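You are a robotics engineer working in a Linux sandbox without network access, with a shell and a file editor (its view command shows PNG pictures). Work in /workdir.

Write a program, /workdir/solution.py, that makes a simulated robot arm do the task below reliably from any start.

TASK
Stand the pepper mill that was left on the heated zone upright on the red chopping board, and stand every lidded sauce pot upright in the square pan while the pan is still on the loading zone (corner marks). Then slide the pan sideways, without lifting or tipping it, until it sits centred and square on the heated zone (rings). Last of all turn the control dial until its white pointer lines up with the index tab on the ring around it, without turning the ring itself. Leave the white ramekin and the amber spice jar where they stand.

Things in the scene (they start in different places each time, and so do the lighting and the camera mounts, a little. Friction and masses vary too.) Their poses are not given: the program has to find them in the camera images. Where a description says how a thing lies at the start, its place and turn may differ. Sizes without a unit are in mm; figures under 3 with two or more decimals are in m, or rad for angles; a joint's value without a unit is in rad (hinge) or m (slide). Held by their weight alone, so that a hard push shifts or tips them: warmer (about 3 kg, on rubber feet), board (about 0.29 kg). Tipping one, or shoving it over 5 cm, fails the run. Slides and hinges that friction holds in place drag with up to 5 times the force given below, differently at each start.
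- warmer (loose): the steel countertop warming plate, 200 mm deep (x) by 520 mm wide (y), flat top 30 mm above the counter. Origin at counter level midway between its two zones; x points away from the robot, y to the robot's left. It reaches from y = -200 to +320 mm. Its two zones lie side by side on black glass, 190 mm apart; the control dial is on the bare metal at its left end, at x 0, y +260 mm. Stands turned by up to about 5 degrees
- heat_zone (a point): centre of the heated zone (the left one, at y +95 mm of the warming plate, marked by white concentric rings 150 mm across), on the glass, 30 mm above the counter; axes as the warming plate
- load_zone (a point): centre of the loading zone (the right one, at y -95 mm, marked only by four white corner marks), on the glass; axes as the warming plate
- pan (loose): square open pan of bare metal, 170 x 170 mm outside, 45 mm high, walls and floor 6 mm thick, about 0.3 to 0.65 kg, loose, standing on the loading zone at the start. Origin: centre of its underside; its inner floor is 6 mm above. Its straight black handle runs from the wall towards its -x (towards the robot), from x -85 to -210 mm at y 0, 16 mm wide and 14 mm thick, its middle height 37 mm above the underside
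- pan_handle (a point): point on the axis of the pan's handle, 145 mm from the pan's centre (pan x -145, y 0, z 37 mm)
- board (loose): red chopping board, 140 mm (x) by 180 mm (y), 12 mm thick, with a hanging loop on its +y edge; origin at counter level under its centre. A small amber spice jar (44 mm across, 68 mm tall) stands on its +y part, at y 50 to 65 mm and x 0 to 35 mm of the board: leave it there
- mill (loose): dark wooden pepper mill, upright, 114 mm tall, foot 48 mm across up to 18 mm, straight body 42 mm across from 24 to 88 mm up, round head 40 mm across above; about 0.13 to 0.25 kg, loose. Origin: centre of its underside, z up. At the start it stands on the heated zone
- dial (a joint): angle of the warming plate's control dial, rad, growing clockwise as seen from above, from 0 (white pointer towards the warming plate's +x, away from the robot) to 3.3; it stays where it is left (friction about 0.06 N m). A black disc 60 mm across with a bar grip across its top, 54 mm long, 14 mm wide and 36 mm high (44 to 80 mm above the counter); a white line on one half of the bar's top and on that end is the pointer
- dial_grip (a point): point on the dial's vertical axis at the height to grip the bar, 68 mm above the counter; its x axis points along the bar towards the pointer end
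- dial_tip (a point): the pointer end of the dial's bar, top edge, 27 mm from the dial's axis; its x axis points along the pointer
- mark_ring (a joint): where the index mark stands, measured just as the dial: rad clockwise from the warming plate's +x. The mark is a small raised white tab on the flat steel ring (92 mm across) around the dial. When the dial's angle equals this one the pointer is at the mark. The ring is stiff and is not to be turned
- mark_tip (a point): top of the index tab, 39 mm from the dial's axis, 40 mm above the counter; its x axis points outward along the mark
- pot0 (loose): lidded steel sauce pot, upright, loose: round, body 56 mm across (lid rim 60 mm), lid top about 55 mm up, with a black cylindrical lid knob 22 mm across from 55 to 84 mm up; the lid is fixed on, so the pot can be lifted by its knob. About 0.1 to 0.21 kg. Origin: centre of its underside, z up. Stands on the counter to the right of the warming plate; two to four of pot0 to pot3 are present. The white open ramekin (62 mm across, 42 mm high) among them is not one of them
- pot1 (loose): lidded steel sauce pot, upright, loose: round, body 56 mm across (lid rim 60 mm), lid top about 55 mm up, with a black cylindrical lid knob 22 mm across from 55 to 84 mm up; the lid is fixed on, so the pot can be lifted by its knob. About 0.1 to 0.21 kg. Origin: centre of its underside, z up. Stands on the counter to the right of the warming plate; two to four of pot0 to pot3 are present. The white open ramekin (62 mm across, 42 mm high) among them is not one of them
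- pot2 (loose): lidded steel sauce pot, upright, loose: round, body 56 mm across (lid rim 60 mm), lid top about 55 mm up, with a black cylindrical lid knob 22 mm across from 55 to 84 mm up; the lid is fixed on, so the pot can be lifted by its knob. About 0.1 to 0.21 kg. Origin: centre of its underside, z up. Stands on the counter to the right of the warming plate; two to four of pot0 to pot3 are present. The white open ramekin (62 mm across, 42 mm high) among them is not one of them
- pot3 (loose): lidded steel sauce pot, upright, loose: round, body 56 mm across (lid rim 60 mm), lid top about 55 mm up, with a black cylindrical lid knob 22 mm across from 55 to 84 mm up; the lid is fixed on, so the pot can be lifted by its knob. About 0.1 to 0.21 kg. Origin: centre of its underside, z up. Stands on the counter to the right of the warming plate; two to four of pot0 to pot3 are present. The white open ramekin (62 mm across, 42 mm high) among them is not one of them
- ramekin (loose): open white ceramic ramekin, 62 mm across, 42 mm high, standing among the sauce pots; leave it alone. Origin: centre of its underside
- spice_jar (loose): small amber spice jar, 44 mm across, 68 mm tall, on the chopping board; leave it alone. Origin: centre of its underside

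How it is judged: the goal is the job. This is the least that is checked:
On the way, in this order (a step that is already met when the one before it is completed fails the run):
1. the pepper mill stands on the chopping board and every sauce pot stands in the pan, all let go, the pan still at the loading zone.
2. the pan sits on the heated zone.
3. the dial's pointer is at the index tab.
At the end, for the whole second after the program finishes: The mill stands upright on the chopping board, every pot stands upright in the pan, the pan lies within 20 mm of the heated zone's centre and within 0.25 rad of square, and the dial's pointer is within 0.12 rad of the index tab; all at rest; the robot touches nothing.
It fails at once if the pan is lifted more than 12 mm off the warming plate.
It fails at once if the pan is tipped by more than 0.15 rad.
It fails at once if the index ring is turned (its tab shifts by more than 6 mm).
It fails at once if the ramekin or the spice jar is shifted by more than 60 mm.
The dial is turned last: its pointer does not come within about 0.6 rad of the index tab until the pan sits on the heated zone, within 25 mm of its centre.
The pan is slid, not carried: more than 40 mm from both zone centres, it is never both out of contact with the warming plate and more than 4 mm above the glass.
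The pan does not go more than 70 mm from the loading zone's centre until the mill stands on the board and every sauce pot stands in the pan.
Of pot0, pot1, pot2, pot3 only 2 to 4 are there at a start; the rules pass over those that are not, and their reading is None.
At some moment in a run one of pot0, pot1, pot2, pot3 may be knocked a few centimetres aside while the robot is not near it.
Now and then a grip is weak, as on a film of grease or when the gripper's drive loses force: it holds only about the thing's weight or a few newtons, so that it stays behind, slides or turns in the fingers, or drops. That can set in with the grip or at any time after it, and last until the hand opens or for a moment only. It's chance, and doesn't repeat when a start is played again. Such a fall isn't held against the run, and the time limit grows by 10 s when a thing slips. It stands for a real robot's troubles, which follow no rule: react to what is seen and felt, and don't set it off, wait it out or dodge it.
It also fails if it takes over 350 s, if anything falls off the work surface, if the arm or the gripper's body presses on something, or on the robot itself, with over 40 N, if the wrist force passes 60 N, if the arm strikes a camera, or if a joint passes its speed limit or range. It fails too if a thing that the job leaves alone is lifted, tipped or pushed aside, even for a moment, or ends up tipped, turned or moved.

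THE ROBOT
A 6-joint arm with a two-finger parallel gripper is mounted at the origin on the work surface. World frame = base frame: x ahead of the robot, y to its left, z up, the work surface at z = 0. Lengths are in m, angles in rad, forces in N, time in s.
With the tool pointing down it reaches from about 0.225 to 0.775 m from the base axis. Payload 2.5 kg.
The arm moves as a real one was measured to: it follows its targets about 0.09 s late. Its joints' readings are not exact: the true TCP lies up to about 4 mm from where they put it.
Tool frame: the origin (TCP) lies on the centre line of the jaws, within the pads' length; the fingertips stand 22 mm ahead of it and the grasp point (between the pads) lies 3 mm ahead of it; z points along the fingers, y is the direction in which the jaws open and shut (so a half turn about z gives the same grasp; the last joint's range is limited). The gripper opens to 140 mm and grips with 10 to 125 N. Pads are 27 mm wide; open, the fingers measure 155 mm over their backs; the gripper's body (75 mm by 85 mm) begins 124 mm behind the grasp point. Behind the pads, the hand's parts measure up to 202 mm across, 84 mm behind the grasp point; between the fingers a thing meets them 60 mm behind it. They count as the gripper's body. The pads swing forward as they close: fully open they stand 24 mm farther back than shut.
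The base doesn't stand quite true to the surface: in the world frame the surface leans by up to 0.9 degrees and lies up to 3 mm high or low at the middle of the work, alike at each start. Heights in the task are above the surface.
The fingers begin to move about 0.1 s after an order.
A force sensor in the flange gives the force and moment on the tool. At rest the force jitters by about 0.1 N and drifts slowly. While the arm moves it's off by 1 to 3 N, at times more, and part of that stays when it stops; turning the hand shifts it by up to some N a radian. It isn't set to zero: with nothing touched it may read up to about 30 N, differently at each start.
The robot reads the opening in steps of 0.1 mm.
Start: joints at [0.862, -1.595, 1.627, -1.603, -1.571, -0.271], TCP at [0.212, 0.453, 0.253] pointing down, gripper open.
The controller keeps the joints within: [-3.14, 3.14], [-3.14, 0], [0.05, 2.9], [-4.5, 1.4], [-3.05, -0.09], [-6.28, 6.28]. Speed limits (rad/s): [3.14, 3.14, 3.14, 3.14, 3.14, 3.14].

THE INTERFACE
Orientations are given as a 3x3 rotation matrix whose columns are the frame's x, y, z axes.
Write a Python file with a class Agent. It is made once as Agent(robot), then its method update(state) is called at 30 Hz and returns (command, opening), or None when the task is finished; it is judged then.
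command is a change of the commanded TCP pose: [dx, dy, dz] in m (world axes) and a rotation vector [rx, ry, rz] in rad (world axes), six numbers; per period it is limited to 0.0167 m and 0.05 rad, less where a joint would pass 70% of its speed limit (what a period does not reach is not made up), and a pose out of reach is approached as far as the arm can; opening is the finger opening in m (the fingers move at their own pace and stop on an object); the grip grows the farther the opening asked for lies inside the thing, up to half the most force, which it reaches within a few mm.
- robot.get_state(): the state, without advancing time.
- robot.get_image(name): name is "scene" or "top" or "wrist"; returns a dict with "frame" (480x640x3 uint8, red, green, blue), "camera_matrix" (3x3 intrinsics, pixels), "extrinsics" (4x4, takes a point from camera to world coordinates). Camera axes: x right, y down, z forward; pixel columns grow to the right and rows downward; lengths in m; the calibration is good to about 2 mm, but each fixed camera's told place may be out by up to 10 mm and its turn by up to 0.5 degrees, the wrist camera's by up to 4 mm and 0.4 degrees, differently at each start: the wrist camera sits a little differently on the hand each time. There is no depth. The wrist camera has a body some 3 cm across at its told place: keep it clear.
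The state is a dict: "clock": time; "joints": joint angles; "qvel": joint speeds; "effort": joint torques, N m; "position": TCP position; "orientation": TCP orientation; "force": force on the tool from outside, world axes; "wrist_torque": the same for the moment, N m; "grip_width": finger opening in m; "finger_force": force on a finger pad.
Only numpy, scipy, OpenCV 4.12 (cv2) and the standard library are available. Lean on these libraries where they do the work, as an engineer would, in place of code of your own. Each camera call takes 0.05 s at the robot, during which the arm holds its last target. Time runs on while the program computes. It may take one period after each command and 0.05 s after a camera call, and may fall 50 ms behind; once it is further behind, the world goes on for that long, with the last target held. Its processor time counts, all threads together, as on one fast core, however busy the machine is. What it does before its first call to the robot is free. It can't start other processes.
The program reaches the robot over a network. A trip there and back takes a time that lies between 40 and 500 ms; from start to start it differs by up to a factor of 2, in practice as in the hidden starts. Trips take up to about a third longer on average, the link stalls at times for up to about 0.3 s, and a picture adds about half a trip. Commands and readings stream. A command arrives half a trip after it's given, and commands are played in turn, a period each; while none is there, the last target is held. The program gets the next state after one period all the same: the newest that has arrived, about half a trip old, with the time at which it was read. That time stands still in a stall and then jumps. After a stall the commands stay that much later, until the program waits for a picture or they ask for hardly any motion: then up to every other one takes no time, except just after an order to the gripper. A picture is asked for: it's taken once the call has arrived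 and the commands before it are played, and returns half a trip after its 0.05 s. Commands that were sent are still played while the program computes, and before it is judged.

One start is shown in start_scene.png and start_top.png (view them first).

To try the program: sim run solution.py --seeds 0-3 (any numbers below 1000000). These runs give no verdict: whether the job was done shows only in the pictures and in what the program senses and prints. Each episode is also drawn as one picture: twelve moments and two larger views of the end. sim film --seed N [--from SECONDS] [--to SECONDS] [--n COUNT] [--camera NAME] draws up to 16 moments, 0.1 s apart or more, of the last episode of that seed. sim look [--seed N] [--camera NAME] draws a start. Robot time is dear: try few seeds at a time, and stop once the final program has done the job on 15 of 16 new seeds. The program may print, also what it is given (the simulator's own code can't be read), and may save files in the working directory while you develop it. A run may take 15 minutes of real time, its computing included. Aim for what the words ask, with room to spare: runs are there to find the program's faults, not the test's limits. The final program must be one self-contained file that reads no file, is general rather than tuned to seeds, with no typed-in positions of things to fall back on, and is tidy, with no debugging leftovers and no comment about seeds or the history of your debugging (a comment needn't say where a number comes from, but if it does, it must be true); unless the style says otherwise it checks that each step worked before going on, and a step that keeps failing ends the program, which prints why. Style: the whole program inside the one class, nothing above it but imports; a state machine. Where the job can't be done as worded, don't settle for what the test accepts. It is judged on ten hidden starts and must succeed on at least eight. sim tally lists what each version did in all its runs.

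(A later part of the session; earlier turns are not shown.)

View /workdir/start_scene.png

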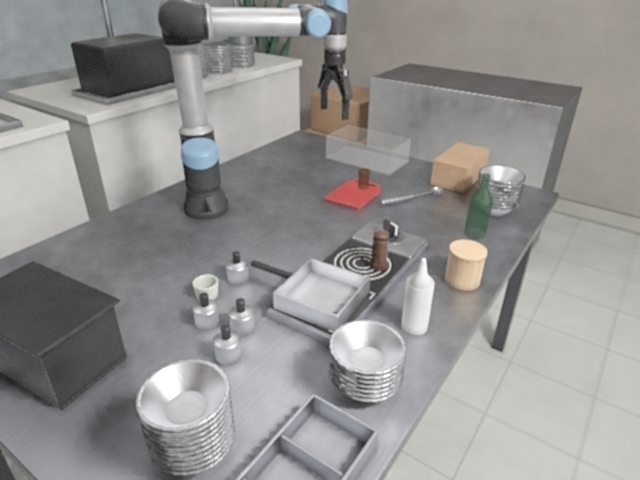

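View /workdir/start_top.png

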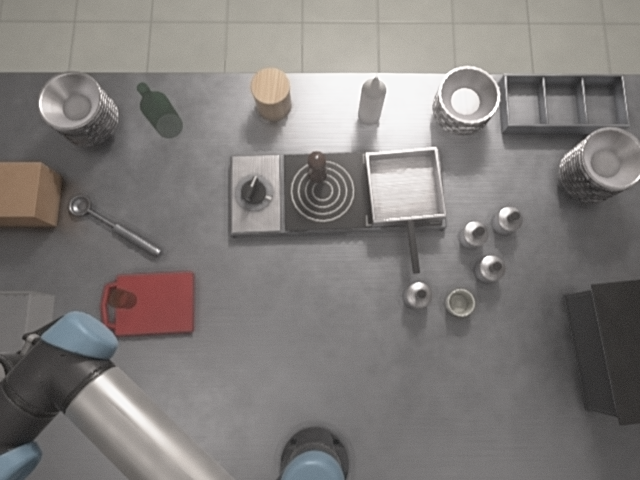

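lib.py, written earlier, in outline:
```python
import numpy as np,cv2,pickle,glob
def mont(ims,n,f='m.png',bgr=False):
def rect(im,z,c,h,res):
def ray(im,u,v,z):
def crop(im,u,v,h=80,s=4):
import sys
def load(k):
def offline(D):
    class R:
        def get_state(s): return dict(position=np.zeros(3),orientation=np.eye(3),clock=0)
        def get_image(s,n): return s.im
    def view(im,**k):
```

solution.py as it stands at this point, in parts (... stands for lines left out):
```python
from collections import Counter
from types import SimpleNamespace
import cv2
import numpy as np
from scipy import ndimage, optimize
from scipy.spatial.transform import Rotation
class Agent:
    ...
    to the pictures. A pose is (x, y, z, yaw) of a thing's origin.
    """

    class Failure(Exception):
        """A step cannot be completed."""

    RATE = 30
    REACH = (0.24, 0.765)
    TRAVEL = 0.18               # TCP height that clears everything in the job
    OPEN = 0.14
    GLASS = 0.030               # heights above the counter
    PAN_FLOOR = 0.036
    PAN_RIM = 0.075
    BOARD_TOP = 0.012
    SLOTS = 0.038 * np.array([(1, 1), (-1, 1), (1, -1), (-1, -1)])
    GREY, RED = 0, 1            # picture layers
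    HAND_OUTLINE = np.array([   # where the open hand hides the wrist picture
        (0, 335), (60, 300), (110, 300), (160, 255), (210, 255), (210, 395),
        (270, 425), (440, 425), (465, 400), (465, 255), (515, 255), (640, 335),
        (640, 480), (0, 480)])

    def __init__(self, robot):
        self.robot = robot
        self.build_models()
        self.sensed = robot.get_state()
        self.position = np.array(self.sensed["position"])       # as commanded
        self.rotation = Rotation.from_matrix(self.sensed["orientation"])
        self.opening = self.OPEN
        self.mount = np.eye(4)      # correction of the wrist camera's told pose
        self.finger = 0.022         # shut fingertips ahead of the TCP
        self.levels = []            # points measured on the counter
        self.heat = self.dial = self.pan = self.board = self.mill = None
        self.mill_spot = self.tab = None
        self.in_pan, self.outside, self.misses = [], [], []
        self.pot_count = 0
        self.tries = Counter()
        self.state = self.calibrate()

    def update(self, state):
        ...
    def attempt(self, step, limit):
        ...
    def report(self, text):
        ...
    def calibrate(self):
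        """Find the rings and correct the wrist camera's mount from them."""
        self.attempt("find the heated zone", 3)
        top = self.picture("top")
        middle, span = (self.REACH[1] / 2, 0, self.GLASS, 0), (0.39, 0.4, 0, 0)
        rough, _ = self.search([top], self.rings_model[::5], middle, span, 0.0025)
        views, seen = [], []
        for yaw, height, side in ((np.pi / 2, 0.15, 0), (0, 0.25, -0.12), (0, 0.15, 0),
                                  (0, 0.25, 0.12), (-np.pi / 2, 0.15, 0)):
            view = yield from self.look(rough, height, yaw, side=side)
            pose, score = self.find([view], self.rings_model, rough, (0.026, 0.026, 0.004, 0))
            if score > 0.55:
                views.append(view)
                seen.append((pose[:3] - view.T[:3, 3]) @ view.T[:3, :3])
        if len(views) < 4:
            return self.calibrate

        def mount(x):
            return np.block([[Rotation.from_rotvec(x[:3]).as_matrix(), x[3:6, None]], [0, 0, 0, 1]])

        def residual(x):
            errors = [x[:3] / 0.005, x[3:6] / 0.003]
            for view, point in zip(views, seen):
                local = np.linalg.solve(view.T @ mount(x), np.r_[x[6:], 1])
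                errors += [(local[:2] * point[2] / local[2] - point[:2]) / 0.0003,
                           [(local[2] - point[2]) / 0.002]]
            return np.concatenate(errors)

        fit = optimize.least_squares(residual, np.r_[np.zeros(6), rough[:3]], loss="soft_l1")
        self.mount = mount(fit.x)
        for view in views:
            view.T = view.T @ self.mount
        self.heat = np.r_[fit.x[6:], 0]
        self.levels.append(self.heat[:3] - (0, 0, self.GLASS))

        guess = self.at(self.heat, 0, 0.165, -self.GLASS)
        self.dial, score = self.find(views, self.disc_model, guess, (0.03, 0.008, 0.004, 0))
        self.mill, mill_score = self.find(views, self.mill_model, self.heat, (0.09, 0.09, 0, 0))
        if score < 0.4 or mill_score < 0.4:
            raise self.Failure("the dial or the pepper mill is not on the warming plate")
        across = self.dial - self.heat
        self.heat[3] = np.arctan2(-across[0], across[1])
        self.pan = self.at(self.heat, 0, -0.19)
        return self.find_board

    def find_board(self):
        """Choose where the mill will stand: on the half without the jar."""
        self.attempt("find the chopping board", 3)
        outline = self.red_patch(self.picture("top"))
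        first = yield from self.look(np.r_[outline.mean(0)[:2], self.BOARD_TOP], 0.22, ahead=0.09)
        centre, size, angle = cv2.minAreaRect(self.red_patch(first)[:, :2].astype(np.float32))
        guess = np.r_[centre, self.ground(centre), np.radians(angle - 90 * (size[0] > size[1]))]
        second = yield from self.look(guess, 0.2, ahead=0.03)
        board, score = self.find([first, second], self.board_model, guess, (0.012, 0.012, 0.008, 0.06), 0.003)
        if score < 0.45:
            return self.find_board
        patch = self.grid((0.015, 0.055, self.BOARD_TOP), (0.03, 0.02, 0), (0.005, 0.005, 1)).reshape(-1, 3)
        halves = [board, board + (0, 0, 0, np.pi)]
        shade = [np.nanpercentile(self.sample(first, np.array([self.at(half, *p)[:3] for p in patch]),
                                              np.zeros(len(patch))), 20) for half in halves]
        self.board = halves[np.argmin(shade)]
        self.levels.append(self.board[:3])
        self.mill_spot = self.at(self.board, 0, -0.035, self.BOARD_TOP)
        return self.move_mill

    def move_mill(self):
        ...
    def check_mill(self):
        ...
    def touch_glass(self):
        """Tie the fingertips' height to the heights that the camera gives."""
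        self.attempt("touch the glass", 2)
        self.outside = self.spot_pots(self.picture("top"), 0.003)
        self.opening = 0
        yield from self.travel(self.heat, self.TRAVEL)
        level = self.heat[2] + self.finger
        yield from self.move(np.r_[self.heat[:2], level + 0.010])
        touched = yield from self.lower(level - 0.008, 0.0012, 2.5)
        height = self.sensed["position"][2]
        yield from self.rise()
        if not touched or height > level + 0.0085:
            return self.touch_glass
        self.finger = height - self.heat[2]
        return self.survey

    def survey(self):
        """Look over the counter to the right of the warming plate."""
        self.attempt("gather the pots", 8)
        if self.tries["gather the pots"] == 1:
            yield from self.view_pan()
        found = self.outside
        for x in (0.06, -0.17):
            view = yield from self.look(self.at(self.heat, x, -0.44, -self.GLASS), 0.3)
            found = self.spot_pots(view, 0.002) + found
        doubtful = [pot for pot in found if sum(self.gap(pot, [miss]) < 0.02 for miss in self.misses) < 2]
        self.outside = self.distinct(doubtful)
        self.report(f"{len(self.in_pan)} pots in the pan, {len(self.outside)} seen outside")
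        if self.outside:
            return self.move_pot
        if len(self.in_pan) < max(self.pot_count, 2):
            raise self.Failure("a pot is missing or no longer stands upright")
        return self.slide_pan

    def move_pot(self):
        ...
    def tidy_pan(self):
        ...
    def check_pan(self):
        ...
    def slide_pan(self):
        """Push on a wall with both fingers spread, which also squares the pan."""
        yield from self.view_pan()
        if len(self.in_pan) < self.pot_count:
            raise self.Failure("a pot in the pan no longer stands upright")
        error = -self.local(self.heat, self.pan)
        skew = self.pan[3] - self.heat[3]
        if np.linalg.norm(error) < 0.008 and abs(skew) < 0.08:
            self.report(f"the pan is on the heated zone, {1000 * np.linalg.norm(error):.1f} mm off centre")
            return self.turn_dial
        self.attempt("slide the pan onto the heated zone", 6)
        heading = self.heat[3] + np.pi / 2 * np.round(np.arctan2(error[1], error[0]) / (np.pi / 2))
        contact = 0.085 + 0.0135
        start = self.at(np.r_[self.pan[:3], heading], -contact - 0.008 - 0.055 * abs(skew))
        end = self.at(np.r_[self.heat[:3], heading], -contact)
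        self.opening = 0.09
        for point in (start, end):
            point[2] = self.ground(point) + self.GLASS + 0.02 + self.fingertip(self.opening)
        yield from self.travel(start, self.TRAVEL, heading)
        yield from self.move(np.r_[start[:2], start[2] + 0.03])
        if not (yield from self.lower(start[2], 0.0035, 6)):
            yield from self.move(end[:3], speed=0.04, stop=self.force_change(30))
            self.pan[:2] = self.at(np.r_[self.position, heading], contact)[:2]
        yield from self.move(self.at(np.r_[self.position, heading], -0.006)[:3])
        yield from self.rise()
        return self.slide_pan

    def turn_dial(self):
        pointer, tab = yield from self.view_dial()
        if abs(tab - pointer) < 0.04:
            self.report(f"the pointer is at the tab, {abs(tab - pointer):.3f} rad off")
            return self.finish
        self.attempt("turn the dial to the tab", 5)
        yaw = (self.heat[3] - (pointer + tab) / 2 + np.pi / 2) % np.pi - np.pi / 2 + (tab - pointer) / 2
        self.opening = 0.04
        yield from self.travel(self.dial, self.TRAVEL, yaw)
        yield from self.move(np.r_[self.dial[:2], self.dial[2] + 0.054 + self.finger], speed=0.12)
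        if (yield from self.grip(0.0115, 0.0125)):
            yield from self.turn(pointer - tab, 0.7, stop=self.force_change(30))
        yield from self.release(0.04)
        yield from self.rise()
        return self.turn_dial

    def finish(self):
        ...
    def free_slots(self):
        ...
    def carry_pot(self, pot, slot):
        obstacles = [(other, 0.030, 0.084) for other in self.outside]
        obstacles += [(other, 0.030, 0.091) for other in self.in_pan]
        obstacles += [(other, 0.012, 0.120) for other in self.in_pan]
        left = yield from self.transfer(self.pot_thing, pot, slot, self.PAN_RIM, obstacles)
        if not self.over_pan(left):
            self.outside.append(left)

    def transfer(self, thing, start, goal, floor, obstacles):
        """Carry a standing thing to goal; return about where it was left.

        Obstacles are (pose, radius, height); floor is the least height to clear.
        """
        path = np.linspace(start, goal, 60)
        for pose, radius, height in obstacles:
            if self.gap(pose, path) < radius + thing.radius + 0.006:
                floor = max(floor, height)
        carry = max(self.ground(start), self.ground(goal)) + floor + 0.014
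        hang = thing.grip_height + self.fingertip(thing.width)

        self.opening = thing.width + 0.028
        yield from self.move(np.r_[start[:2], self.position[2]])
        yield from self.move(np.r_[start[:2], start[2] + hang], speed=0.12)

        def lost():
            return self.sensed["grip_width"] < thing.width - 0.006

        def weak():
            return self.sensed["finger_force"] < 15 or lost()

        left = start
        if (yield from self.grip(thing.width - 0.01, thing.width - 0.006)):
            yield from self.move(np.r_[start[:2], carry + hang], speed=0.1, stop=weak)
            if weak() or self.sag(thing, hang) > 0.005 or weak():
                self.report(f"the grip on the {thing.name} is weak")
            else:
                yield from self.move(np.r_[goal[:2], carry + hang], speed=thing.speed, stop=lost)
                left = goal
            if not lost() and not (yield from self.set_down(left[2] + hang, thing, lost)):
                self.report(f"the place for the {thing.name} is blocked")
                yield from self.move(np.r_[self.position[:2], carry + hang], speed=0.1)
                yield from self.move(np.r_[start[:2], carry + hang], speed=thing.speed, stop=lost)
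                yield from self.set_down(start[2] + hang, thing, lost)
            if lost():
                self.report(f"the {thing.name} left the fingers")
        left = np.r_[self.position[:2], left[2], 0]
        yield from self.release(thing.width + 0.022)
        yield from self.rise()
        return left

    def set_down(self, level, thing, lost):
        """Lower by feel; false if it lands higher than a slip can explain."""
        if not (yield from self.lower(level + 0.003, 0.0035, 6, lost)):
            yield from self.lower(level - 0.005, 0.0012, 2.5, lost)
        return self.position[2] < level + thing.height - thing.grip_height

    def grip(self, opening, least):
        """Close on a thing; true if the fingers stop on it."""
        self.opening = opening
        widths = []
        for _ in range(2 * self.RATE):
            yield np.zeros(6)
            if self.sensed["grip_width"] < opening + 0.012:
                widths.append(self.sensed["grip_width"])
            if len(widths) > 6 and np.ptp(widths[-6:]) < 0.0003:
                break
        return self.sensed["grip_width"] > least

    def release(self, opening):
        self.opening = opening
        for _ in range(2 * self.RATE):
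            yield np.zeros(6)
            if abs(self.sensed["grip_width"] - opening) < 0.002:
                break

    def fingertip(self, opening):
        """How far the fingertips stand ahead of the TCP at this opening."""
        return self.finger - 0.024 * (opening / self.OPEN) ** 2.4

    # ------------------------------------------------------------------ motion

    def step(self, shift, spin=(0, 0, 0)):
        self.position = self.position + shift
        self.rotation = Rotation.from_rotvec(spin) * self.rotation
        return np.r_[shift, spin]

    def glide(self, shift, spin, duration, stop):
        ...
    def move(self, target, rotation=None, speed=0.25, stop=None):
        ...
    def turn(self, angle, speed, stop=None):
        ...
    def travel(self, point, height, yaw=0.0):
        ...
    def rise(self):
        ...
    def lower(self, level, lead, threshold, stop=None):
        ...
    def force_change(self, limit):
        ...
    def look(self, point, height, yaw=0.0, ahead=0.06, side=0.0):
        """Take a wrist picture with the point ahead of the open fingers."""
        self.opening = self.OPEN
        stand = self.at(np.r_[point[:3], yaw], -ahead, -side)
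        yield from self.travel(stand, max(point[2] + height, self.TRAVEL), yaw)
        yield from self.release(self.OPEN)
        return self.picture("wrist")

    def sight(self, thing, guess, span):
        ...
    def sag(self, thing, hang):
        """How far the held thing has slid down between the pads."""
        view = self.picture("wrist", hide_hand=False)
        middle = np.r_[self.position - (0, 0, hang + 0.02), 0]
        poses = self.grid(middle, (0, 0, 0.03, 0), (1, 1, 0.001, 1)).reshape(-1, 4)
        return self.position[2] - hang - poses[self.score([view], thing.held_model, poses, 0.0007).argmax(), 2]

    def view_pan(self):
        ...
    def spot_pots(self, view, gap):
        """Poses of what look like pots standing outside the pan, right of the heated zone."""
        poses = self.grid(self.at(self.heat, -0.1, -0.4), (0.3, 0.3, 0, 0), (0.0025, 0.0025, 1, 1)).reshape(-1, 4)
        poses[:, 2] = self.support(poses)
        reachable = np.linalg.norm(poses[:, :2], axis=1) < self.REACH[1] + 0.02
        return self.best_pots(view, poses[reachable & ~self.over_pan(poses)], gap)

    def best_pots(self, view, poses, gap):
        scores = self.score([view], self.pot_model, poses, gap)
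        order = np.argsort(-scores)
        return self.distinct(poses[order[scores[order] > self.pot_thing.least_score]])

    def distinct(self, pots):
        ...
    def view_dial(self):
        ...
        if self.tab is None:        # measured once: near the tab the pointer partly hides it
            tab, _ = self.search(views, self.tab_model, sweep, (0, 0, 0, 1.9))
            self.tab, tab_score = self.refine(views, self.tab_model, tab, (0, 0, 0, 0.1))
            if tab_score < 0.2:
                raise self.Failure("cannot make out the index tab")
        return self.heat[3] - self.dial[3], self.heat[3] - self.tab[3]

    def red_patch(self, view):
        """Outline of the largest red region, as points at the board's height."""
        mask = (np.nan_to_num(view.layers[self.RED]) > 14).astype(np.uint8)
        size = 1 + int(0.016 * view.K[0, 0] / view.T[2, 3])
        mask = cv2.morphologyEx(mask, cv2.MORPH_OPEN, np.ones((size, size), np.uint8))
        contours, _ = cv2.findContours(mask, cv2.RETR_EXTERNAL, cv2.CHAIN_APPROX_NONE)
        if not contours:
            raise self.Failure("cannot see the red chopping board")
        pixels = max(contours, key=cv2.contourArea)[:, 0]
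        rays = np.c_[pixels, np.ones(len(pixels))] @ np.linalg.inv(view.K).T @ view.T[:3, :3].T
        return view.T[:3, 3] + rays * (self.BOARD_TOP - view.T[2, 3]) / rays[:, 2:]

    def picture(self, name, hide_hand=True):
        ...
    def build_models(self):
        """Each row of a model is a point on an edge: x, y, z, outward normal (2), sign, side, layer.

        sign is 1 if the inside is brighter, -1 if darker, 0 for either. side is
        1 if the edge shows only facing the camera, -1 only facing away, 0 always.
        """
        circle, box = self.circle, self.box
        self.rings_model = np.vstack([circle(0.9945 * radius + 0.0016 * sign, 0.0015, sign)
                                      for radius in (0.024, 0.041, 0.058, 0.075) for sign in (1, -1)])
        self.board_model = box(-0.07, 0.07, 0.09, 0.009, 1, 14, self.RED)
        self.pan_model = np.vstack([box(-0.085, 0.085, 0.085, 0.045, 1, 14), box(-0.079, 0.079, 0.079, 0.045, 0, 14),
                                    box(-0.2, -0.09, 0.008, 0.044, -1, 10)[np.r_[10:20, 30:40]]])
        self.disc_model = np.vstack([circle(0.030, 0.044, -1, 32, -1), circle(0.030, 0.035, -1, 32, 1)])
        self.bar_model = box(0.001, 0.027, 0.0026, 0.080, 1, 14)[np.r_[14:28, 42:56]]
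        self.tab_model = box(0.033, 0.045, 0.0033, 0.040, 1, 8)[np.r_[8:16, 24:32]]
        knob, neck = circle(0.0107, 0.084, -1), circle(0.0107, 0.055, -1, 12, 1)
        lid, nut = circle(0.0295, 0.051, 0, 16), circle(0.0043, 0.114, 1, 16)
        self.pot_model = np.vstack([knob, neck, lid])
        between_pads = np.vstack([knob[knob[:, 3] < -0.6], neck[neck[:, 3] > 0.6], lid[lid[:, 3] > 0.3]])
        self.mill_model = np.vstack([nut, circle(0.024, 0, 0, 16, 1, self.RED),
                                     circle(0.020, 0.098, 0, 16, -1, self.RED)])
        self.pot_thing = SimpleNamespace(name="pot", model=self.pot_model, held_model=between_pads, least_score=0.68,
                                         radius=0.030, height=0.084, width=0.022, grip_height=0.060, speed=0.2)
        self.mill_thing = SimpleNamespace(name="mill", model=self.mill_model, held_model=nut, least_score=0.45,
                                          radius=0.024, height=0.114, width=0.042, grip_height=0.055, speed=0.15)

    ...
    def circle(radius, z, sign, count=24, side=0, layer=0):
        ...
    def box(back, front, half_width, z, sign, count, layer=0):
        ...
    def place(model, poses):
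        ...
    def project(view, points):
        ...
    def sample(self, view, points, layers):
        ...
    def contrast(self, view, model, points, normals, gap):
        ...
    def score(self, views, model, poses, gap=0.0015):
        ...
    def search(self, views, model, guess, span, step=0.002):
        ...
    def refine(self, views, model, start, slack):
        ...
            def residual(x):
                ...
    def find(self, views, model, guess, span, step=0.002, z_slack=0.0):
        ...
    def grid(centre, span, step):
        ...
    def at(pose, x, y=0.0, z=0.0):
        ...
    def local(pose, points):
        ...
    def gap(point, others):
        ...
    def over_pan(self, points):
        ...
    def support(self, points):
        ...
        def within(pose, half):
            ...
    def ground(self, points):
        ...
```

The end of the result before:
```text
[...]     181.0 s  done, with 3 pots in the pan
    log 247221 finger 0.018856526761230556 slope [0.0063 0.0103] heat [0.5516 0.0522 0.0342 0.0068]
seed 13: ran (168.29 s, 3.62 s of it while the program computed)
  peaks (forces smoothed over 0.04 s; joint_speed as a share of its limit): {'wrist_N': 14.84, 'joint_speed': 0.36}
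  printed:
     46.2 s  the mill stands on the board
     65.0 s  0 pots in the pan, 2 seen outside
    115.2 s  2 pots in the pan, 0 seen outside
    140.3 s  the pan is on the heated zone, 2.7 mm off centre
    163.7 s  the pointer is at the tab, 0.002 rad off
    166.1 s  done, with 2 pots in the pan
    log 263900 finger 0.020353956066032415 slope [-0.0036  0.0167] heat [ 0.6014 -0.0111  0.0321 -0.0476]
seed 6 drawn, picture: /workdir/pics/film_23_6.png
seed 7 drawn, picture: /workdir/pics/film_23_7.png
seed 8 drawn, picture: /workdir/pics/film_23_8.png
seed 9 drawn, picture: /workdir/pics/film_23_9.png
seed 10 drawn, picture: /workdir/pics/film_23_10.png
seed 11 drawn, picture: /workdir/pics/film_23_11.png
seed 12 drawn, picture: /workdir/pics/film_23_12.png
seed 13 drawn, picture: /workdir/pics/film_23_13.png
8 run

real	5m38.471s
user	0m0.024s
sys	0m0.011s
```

```bash
cd /workdir; cat > t6.py <<'E'
from lib import *
import os
rows=[]
for f in sorted(glob.glob('d/r_*.pkl')):
    try: D=load(f[4:-4])
    except Exception: continue
    a,view=offline(D)
    for im in D['log']:
        pk=[x for x in im['fits'] if x[0]=='peak']
        if not pk: continue
        v=view(im)
        if any(x[0]=='pan_model' for x in im['fits']): 
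            c=[x[2] for x in pk]; gap=.0015; kind='pan'
        else:
            v.T=im['extrinsics']@(im['mount'] if im['name']=='wrist' else np.eye(4)); a.pan=a.at(a.heat,0,-.19); a.pot_thing.least_score=.52; gap=.003 if im['name']=='top' else .002; c=a.spot_pots(v,gap); kind=im['name']
        for p in c:
            P,N=a.place(a.pot_model,p); s=a.score([v],a.pot_model,p,gap)[0]
            k=a.circle(.005,.084,0,8); l=a.circle(.021,.054,0,24)
            ki=np.nanmedian(a.sample(v,a.place(k,p)[0],k[:,7])); li=np.nanmedian(a.sample(v,a.place(l,p)[0],l[:,7]))
            rows.append((kind,s,li-ki,f[4:-4],im['t']))
img=np.full((500,1500,3),255,np.uint8)
for k,s,d,*_ in rows:
    i=['top','wrist','pan'].index(k)
    if np.isfinite(d): cv2.circle(img,(int(i*500+(s-.5)*1000),int(400-d*7)),2,(0,0,0),-1)
for i in range(3):
  for s in (.5,.6,.7,.8,.9): cv2.line(img,(int(i*500+(s-.5)*1000),0),(int(i*500+(s-.5)*1000),500),(200,200,200) if s>.5 else (0,0,255))
for d in range(0,50,10): cv2.line(img,(0,400-d*7),(1500,400-d*7),(200,200,200))
cv2.imwrite('m.png',img)
print([r for r in rows if r[1]>.72 and not r[2]>14])
D=load(266776);T=D['trace'];print(T[(T[:,0]>92.5)&(T[:,0]<116)][::12][:,[0,3,4,5,6,7,8]].round(3))
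E
python3 t6.py 2>&1 | grep -v Warn
```

View /workdir/m.png

View /workdir/pics/film_23_8.png

```text
[('wrist', np.float64(0.8253236254255343), np.float32(13.928436), '229506', 48.575)]
[[ 92.55    0.18    2.954   9.286   4.811   0.084   0.   ]
 [ 92.908   0.18    2.801   9.209   5.06    0.05    0.   ]
 [ 93.342   0.161   2.805   9.607   5.64    0.05    0.   ]
 [ 93.767   0.114   2.421   9.316   5.777   0.05    0.   ]
 [ 94.092   0.083   3.019   9.863   5.44    0.05    0.   ]
 [ 94.575   0.075   3.15    9.814   5.33    0.05    0.   ]
 [ 94.958   0.075   2.823  10.384  10.114   0.019  61.714]
 [ 95.35    0.075   2.785  10.039   9.962   0.019  61.691]
 [ 95.767   0.083   2.557   9.578   2.967   0.021  13.267]
 [ 96.142   0.108   2.486   9.66    3.129   0.018  64.518]
 [ 97.167   0.116   2.64    9.548   3.088   0.018  64.525]
 [ 97.558   0.116   2.811   9.356   3.267   0.018  64.526]
 [ 97.917   0.112   2.877   9.393   3.888   0.018  64.525]
 [ 98.342   0.109   2.645   9.6     3.812   0.018  64.525]
 [ 98.75    0.107   3.12    9.426   3.636   0.018  64.524]
 [ 99.175   0.104   2.751   9.202   3.558   0.018  64.525]
 [ 99.542   0.101   2.491   9.45    3.175   0.018  64.525]
 [ 99.933   0.099   3.006   9.158   3.623   0.018  64.525]
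 [100.35    0.096   2.625   8.895   3.613   0.018  64.525]
 [100.775   0.093   2.954   9.24    3.873   0.018  64.525]
 [101.183   0.09    2.88    9.052   3.528   0.018  64.525]
 [101.583   0.087   2.962   9.111   4.119   0.018  64.525]
 [101.942   0.084   2.687   8.982   3.346   0.018  64.525]
 [102.333   0.081   2.521   9.248   3.634   0.018  64.525]
 [102.758   0.08   -1.55   12.118  32.67    0.018  67.553]
 [103.183   0.081   2.516   9.685   5.193   0.044   0.   ]
 [103.583   0.084   2.189   9.416   3.628   0.044   0.   ]
 [103.967   0.14    3.172   9.746   3.138   0.044   0.   ]
 [104.35    0.18    2.738   9.709   4.96    0.044   0.   ]
 [104.742   0.18    2.512   9.606   4.739   0.044   0.   ]
 [105.15    0.181   2.749   8.758   5.058   0.133   0.   ]
 [105.567   0.187   2.55    8.961   5.401   0.14    0.   ]
 [105.975   0.196   2.14    8.874   4.641   0.14    0.   ]
 [106.383   0.205   2.757   8.632   4.504   0.14    0.   ]
 [106.758   0.213   2.762   8.724   5.16    0.14    0.   ]
 [107.1     0.218   2.271   8.888   5.194   0.14    0.   ]
 [108.267   0.219   2.587   9.017   5.078   0.14    0.   ]
 [108.675   0.219   3.186   9.821   5.117   0.14    0.   ]
 [109.092   0.216   3.098  10.066   4.607   0.14    0.   ]
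 [109.5     0.209   2.515   8.99    5.213   0.14    0.   ]
 [109.908   0.201   3.395   9.57    5.663   0.14    0.   ]
 [110.25    0.193   3.321   9.834   4.928   0.14    0.   ]
 [110.708   0.185   3.34    9.32    5.288   0.14    0.   ]
 [111.108   0.18    2.889   9.385   5.176   0.14    0.   ]
 [112.042   0.18    3.122  10.151   4.939   0.14    0.   ]
 [112.4     0.18    2.167  10.007   5.202   0.14    0.   ]
 [113.317   0.18    2.605   9.407   4.934   0.14    0.   ]
 [113.7     0.18    2.465   9.217   4.699   0.138   0.   ]
 [114.158   0.18    2.426   9.261   5.327   0.05    0.   ]
 [114.558   0.168   3.295   9.428   5.893   0.05    0.   ]
 [114.95    0.127   2.55    9.471   4.926   0.05    0.   ]
 [115.35    0.086   2.7     9.172   5.262   0.05    0.   ]
 [115.75    0.075   2.381   9.07    5.668   0.05    0.   ]]
```

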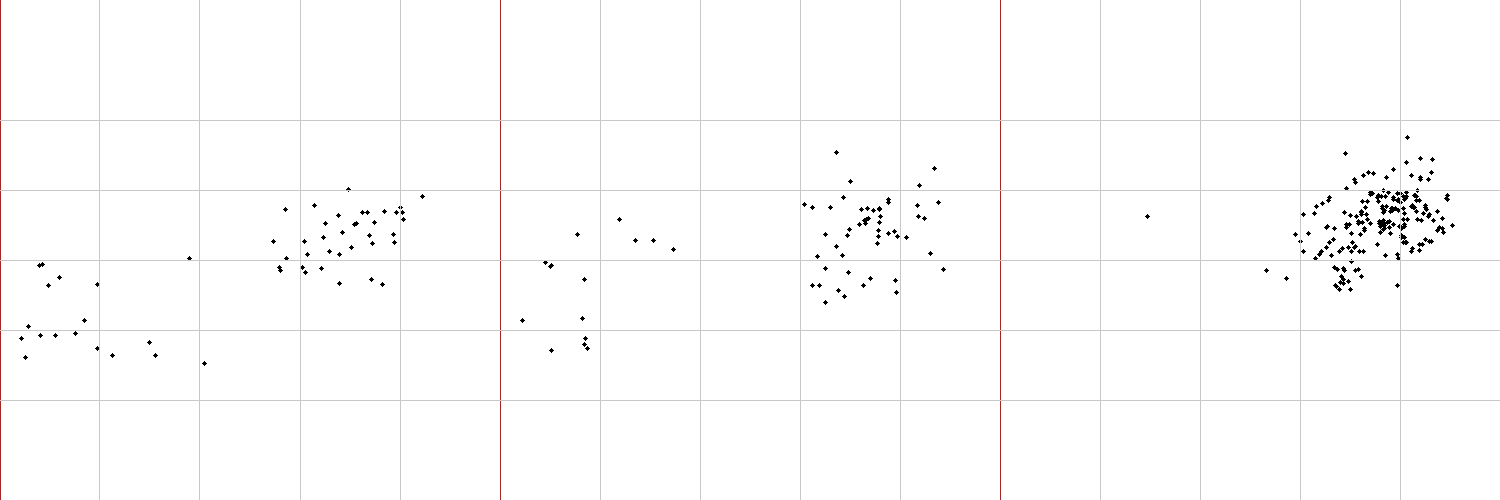

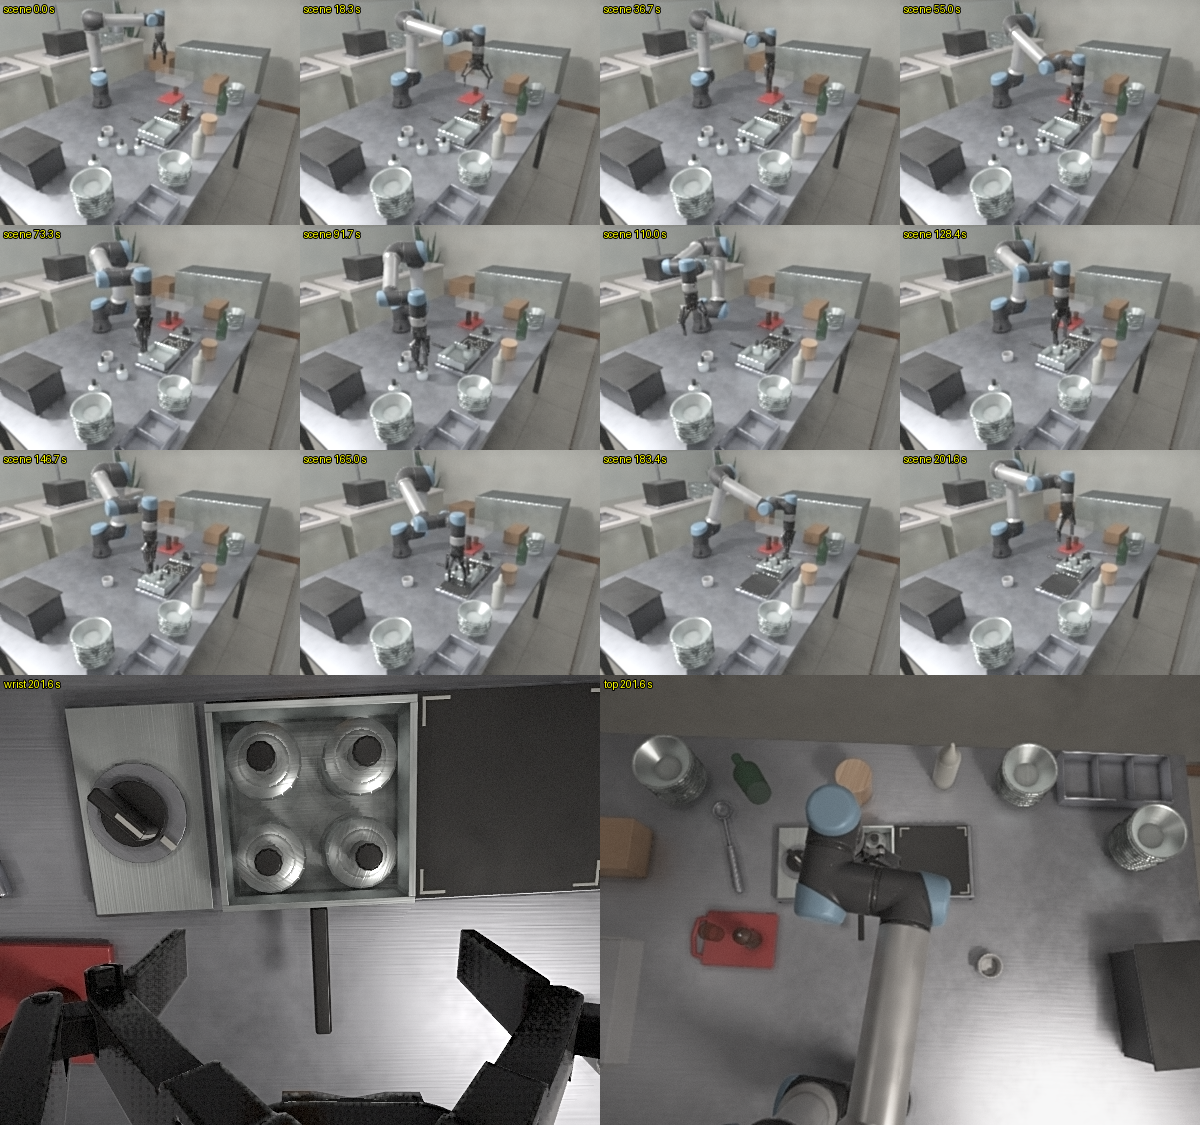

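```bash
cd /workdir; python3 - <<'E'
s=open('solution.py').read()
def rep(a,b,n=1):
    global s
    assert s.count(a)==n,(a,s.count(a)); s=s.replace(a,b)
def block(a,b,new):
    global s
    i=s.index(a);j=s.index(b,i); s=s[:i]+new+s[j:]
rep("    REACH = (0.24, 0.765)\n","    REACH = (0.24, 0.79)        # from the base axis, at working height\n")
rep("    PAN_FLOOR = 0.036","    PAN_FLOOR = 0.036")
rep("    SLOTS = 0.038 * np.array([(1, 1), (-1, 1), (1, -1), (-1, -1)])","    SLOTS = 0.038 * np.array([(1, 1), (-1, 1), (1, -1), (-1, -1)])  # in the pan, left ones first")
rep('''        self.position = np.array(self.sensed["position"])       # as commanded
        self.rotation = Rotation.from_matrix(self.sensed["orientation"])
''','''        self.position = np.array(self.sensed["position"])   # as commanded; the tool always points down
        self.yaw = self.sensed_yaw()
''')
rep('''        self.pan = self.at(self.heat, 0, -0.19)
        return self.find_board''','''        self.pan = self.at(self.heat, 0, -0.19)
        self.board = np.r_[self.red_patch(top).mean(0), 0]
        return self.find_board''')
block("        outline = self.red_patch","        if score < 0.45:",'''        first = yield from self.look(self.board, 0.23, ahead=0.09)
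        centre, size, angle = cv2.minAreaRect(self.red_patch(first)[:, :2].astype(np.float32))
        self.board = np.r_[centre, self.ground(centre), np.radians(angle - 90 * (size[0] > size[1]))]
        second = yield from self.look(self.board, 0.2, ahead=0.03)
        board, score = self.find([first, second], self.board_model, self.board, (0.012, 0.012, 0.008, 0.06), 0.003)
''')
block("        patch = self.grid((0.015","        self.levels.append(self.board",'''        self.board = min(board, board + (0, 0, 0, np.pi), key=lambda pose: self.jar_shade(first, pose))
''')
rep('''    def red_patch(self''','''    def jar_shade(self, view, board):
        """Brightness where the jar stands if the board lies this way round."""
        spots = self.grid((0.018, 0.057), (0.03, 0.02), (0.005, 0.005)).reshape(-1, 2)
        points = np.array([self.at(board, *spot, self.BOARD_TOP)[:3] for spot in spots])
        return np.nanpercentile(self.sample(view, points, np.full(len(points), self.GREY)), 20)

    def red_patch(self''')
rep('''        self.finger = height - self.heat[2]
''','''        self.finger = height - self.heat[2]
        yield from self.view_pan()
''')
block('''        """Look over the counter''',"        self.report(f\"{len(self.in_pan)} pots in",'''        """Look over all of the counter that the arm reaches on its right."""
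        self.attempt("gather the pots", 8)
        found = self.outside
        for share in (0.66, 0.38):
            self.opening = self.OPEN
            yield from self.move((share * self.REACH[1], -self.REACH[1] / 2, 0.35), 0)
            found = self.spot_pots(self.picture("wrist"), 0.002) + found
        self.outside = self.distinct(pot for pot in found
                                     if sum(self.gap(pot, [miss]) < 0.02 for miss in self.misses) < 2)
''')
rep('''        poses = self.grid(self.at(self.heat, -0.1, -0.4), (0.3, 0.3, 0, 0), (0.0025, 0.0025, 1, 1)).reshape(-1, 4)
        poses[:, 2] = self.support(poses)
        reachable = np.linalg.norm(poses[:, :2], axis=1) < self.REACH[1] + 0.02
        return self.best_pots(view, poses[reachable & ~self.over_pan(poses)], gap)
''','''        poses = self.grid((np.mean(self.REACH), 0, 0, 0), (0.29, 0.62, 0, 0), (0.0025, 0.0025, 1, 1)).reshape(-1, 4)
        reachable = np.linalg.norm(poses[:, :2], axis=1) < self.REACH[1]
        poses = poses[reachable & (self.local(self.heat, poses)[:, 1] < -0.1) & ~self.over_pan(poses)]
        poses[:, 2] = self.support(poses)
        return self.best_pots(view, poses, gap)
''')
rep("scores[order] > self.pot_thing.least_score]","scores[order] > self.pot_thing.least_score - 0.04]")
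rep("least_score=0.68","least_score=0.72")
block("    def transfer(self","    def release",'''    def transfer(self, thing, start, goal, floor, obstacles):
        """Carry a standing thing to goal; return about where it was left.

        Obstacles are (pose, radius, height); floor is the least height to clear.
        If the grip gives way during the lift, the thing is put back.
        """
        path = np.linspace(start, goal, 60)
        for pose, radius, height in obstacles:
            if self.gap(pose, path) < radius + thing.radius + 0.006:
                floor = max(floor, height)
        hang = thing.grip_height + self.fingertip(thing.width)
        carry = max(self.ground(start), self.ground(goal)) + floor + 0.014 + hang
        clear = thing.width + 0.02

        def lost():
            return self.sensed["grip_width"] < thing.width - 0.006

        def weak():
            return self.sensed["finger_force"] < self.FIRM

        self.opening = clear
        yield from self.move(np.r_[start[:2], self.position[2]])
        yield from self.move(np.r_[start[:2], start[2] + hang], speed=0.12)
        yield from self.grip(thing.width - 0.01)
        yield from self.move(np.r_[start[:2], carry], speed=0.1, stop=weak)
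        sag = 0 if lost() else max(self.sag(thing, hang), 0)
        if weak() or sag > 0.0045 or self.position[2] < carry - 0.002:
            self.report(f"the grip on the {thing.name} is weak")
            goal = start
        else:
            yield from self.move(np.r_[goal[:2], carry], speed=thing.speed, stop=lost)
        if not (yield from self.set_down(thing, goal[2] + hang, sag, lost)) and goal is not start:
            self.report(f"the place for the {thing.name} is blocked")
            yield from self.move(np.r_[self.position[:2], carry], speed=0.1)
            yield from self.move(np.r_[start[:2], carry], speed=thing.speed, stop=lost)
            yield from self.set_down(thing, start[2] + hang, sag, lost)
        if lost():
            self.report(f"the {thing.name} left the fingers")
        left = np.r_[self.position[:2], goal[2], 0]
        yield from self.release(clear)
        yield from self.rise()
        return left

    def set_down(self, thing, level, sag, lost):
        """Lower by feel; false if it lands higher than a slip can explain."""
        if not (yield from self.lower(level + sag + 0.003, 0.0035, 6, lost)):
            yield from self.lower(level - 0.005, 0.0012, 2.5, lost)
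        return lost() or self.position[2] < level + thing.height - thing.grip_height

    def grip(self, opening):
        """Close until the fingers stop; true if they hold something firmly."""
        self.opening = opening
        widths = []
        for _ in range(2 * self.RATE):
            yield np.zeros(6)
            if self.sensed["grip_width"] < opening + 0.012:
                widths.append((self.sensed["clock"], self.sensed["grip_width"]))
            if widths and widths[-1][0] - widths[0][0] > 0.2:
                break
        return self.sensed["finger_force"] > self.FIRM

''')
block("        widths = []\n        for _ in range(2","        return self.sensed[\"finger_force\"] > self.FIRM",'''        arrived = np.inf
        for _ in range(2 * self.RATE):
            yield np.zeros(6)
            if self.sensed["grip_width"] < opening + 0.012:
                arrived = min(arrived, self.sensed["clock"])
            if self.sensed["clock"] > arrived + 0.2:
                break
''')
rep("    GLASS = 0.030 ","    FIRM = 15                   # pad force below which a grip counts as weak\n    GLASS = 0.030 ")
rep("self.grip(0.0115, 0.0125)","self.grip(0.011)")
rep("yield from self.turn(pointer - tab, 0.7, stop=self.force_change(30))","yield from self.move(self.position, yaw + pointer - tab, spin=0.7, stop=self.force_change(30))")
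block("    def step(self","    def rise",'''    def sensed_yaw(self):
        x_axis = self.sensed["orientation"][:, 0]
        return np.arctan2(x_axis[1], x_axis[0])

    def step(self, shift, turn=0.0):
        self.position = self.position + shift
        self.yaw += turn
        return np.r_[shift, 0, 0, turn]

    def move(self, target, yaw=None, speed=0.25, spin=0.95, stop=None):
        """Make a smooth straight move, ending early if stop says so, and come to rest."""
        target = np.array(target, float)
        radius = np.linalg.norm(target[:2])
        farthest = self.REACH[1] - 0.35 * max(target[2] - 0.2, 0)
        target[:2] *= np.clip(radius, self.REACH[0], farthest) / radius
        shift, turn = target - self.position, 0 if yaw is None else yaw - self.yaw
        duration = max(1.5 * np.linalg.norm(shift) / speed, 1.5 * abs(turn) / spin, 0.25)
        t = np.linspace(0, 1, int(np.ceil(duration * self.RATE)) + 1)
        for share in np.diff(3 * t ** 2 - 2 * t ** 3):
            if stop and stop():
                break
            yield self.step(share * shift, share * turn)
        for _ in range(int(1.5 * self.RATE)):
            lag = np.linalg.norm(self.sensed["position"] - self.position)
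            twist = (self.sensed_yaw() - self.yaw + np.pi) % (2 * np.pi) - np.pi
            if lag < 0.0006 and abs(twist) < 0.003 and np.abs(self.sensed["qvel"]).max() < 0.02:
                return
            yield np.zeros(6)
        if lag > 0.005 or abs(twist) > 0.05:    # the controller cut the move short
            self.position, self.yaw = np.array(self.sensed["position"]), self.yaw + twist

''')
rep("yield from self.travel(self.heat, self.TRAVEL)","yield from self.move(np.r_[self.heat[:2], self.TRAVEL], 0)")
rep("yield from self.travel(start, self.TRAVEL, heading)","yield from self.move(np.r_[start[:2], self.TRAVEL], heading)")
rep("yield from self.travel(self.dial, self.TRAVEL, yaw)","yield from self.move(np.r_[self.dial[:2], self.TRAVEL], yaw)")
rep("yield from self.travel(stand, max(point[2] + height, self.TRAVEL), yaw)","yield from self.move(np.r_[stand[:2], max(point[2] + height, self.TRAVEL)], yaw)")
rep("middle = np.r_[self.position - (0, 0, hang + 0.02), 0]","middle = np.r_[self.position - (0, 0, hang + 0.02), self.yaw]")
open('solution.py','w').write(s)
E
sed -i 's/if x>s.pot_thing.least_score\]/if x>s.pot_thing.least_score-0.04]/' devtail.txt
cat >> devtail.txt <<'E'
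    def jar_shade(s,*a):
        r=super().jar_shade(*a); print('    shade',round(float(r),1)); return r
E
cat > inject.txt <<'E'
_B=Agent
class Agent(_B):
    def __init__(s,r):
        super().__init__(r); s.n=0; s.plan=None; s.open_for=0
    def transfer(s,thing,start,goal,*a):
        s.n+=1; s.plan=None; s.goal=goal; s.start=start
        s.plan={1:('far',0.03),3:('far',0.05),5:('near',0.0),6:('off',)}.get(s.n)
        if s.plan and s.plan[0]=='off': goal=goal+[-0.025,-0.02,0,0]; s.plan=None
        if s.n==1: s.plan=('near',0.02)
        r=yield from super().transfer(thing,start,goal,*a); s.plan=None; return r
    def update(s,st):
        r=super().update(st)
        if r is None: return r
        if s.plan and st['finger_force']>20:
            if (s.plan[0]=='far' and s.gap(s.position,[s.start])>s.plan[1]) or (s.plan[0]=='near' and s.gap(s.position,[s.goal])<s.plan[1]+0.002):
                s.open_for=12; s.plan=None; print('INJECT',st['clock'],s.position)
        if s.open_for: s.open_for-=1; return r[0],s.opening+0.016
        return r
E
cat solution.py devtail.txt inject.txt > dev.py; time sim run dev.py --seeds 14,2,3 | cut -c1-190
```

```text
seed 14: ran (39.71 s, 1.27 s of it while the program computed)
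  peaks (forces smoothed over 0.04 s; joint_speed as a share of its limit): {'wrist_N': 4.84, 'joint_speed': 0.36}
  printed:
       15.3 mill_model [0.7082 0.064  0.0311 0.    ] 0.64
        shade 186.0
        shade 196.5
    INJECT 33.4833 [0.3649 0.3091 0.1719]
     34.6 s  the mill left the fingers
       38.0 mill_model [0.3078 0.4196 0.0016 0.    ] 0.34
    Stopped: the mill no longer stands upright
    log 260283 finger 0.022 slope [-0.0017  0.0018] heat [0.6588 0.017  0.0311 0.0652]
seed 2: ran (238.75 s, 3.77 s of it while the program computed)
  peaks (forces smoothed over 0.04 s; joint_speed as a share of its limit): {'wrist_N': 46.82, 'joint_speed': 0.37}
  printed:
        shade 170.4
        shade 179.8
    INJECT 33.5417 [0.3316 0.3019 0.121 ]
     40.2 s  the mill stands on the board
     57.2 s  0 pots in the pan, 4 seen outside
     87.4 s  the grip on the pot is weak
    INJECT 127.4417 [ 0.5718 -0.2267  0.1672]
    128.4 s  the pot left the fingers
    145.4 s  the place for the pot is blocked
    209.4 s  the pan is on the heated zone, 3.6 mm off centre
    234.4 s  the pointer is at the tab, 0.003 rad off
    236.7 s  done, with 4 pots in the pan
    log 242530 finger 0.022729875000409065 slope [0.006 0.014] heat [0.5298 0.0044 0.0297 0.0259]
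seed 3: ran (259.09 s, 4.46 s of it while the program computed)
  peaks (forces smoothed over 0.04 s; joint_speed as a share of its limit): {'wrist_N': 33.94, 'joint_speed': 0.36}
  printed:
        shade 184.2
        shade 193.0
    INJECT 32.675 [0.3142 0.2684 0.1244]
     33.8 s  the mill left the fingers
     38.1 s  the mill stands on the board
        peaks 38.1 [([0.372, -0.26], 0.89), ([0.332, -0.322], 0.88), ([0.528, -0.448], 0.84), ([0.505, -0.365], 0.82), ([0.602, -0.345], 0.65)]
     57.5 s  0 pots in the pan, 4 seen outside
    INJECT 94.325 [ 0.5119 -0.3043  0.1704]
     96.2 s  the pot left the fingers
    INJECT 138.5417 [ 0.6226 -0.0673  0.1694]
    139.6 s  the pot left the fingers
        peaks 148.8 [([0.508, -0.228], 0.7)]
    148.8 s  3 pots in the pan, 1 seen outside
    163.3 s  the place for the pot is blocked
    229.7 s  the pan is on the heated zone, 0.9 mm off centre
    254.4 s  the pointer is at the tab, 0.010 rad off
    256.9 s  done, with 4 pots in the pan
    log 255094 finger 0.01975827204943615 slope [0.0039 0.0142] heat [0.578  0.1676 0.0348 0.0205]
seed 2 drawn, picture: /workdir/pics/film_26_2.png
seed 3 drawn, picture: /workdir/pics/film_26_3.png
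seed 14 drawn, picture: /workdir/pics/film_26_14.png
3 run

real	3m44.506s
user	0m0.032s
sys	0m0.005s
```

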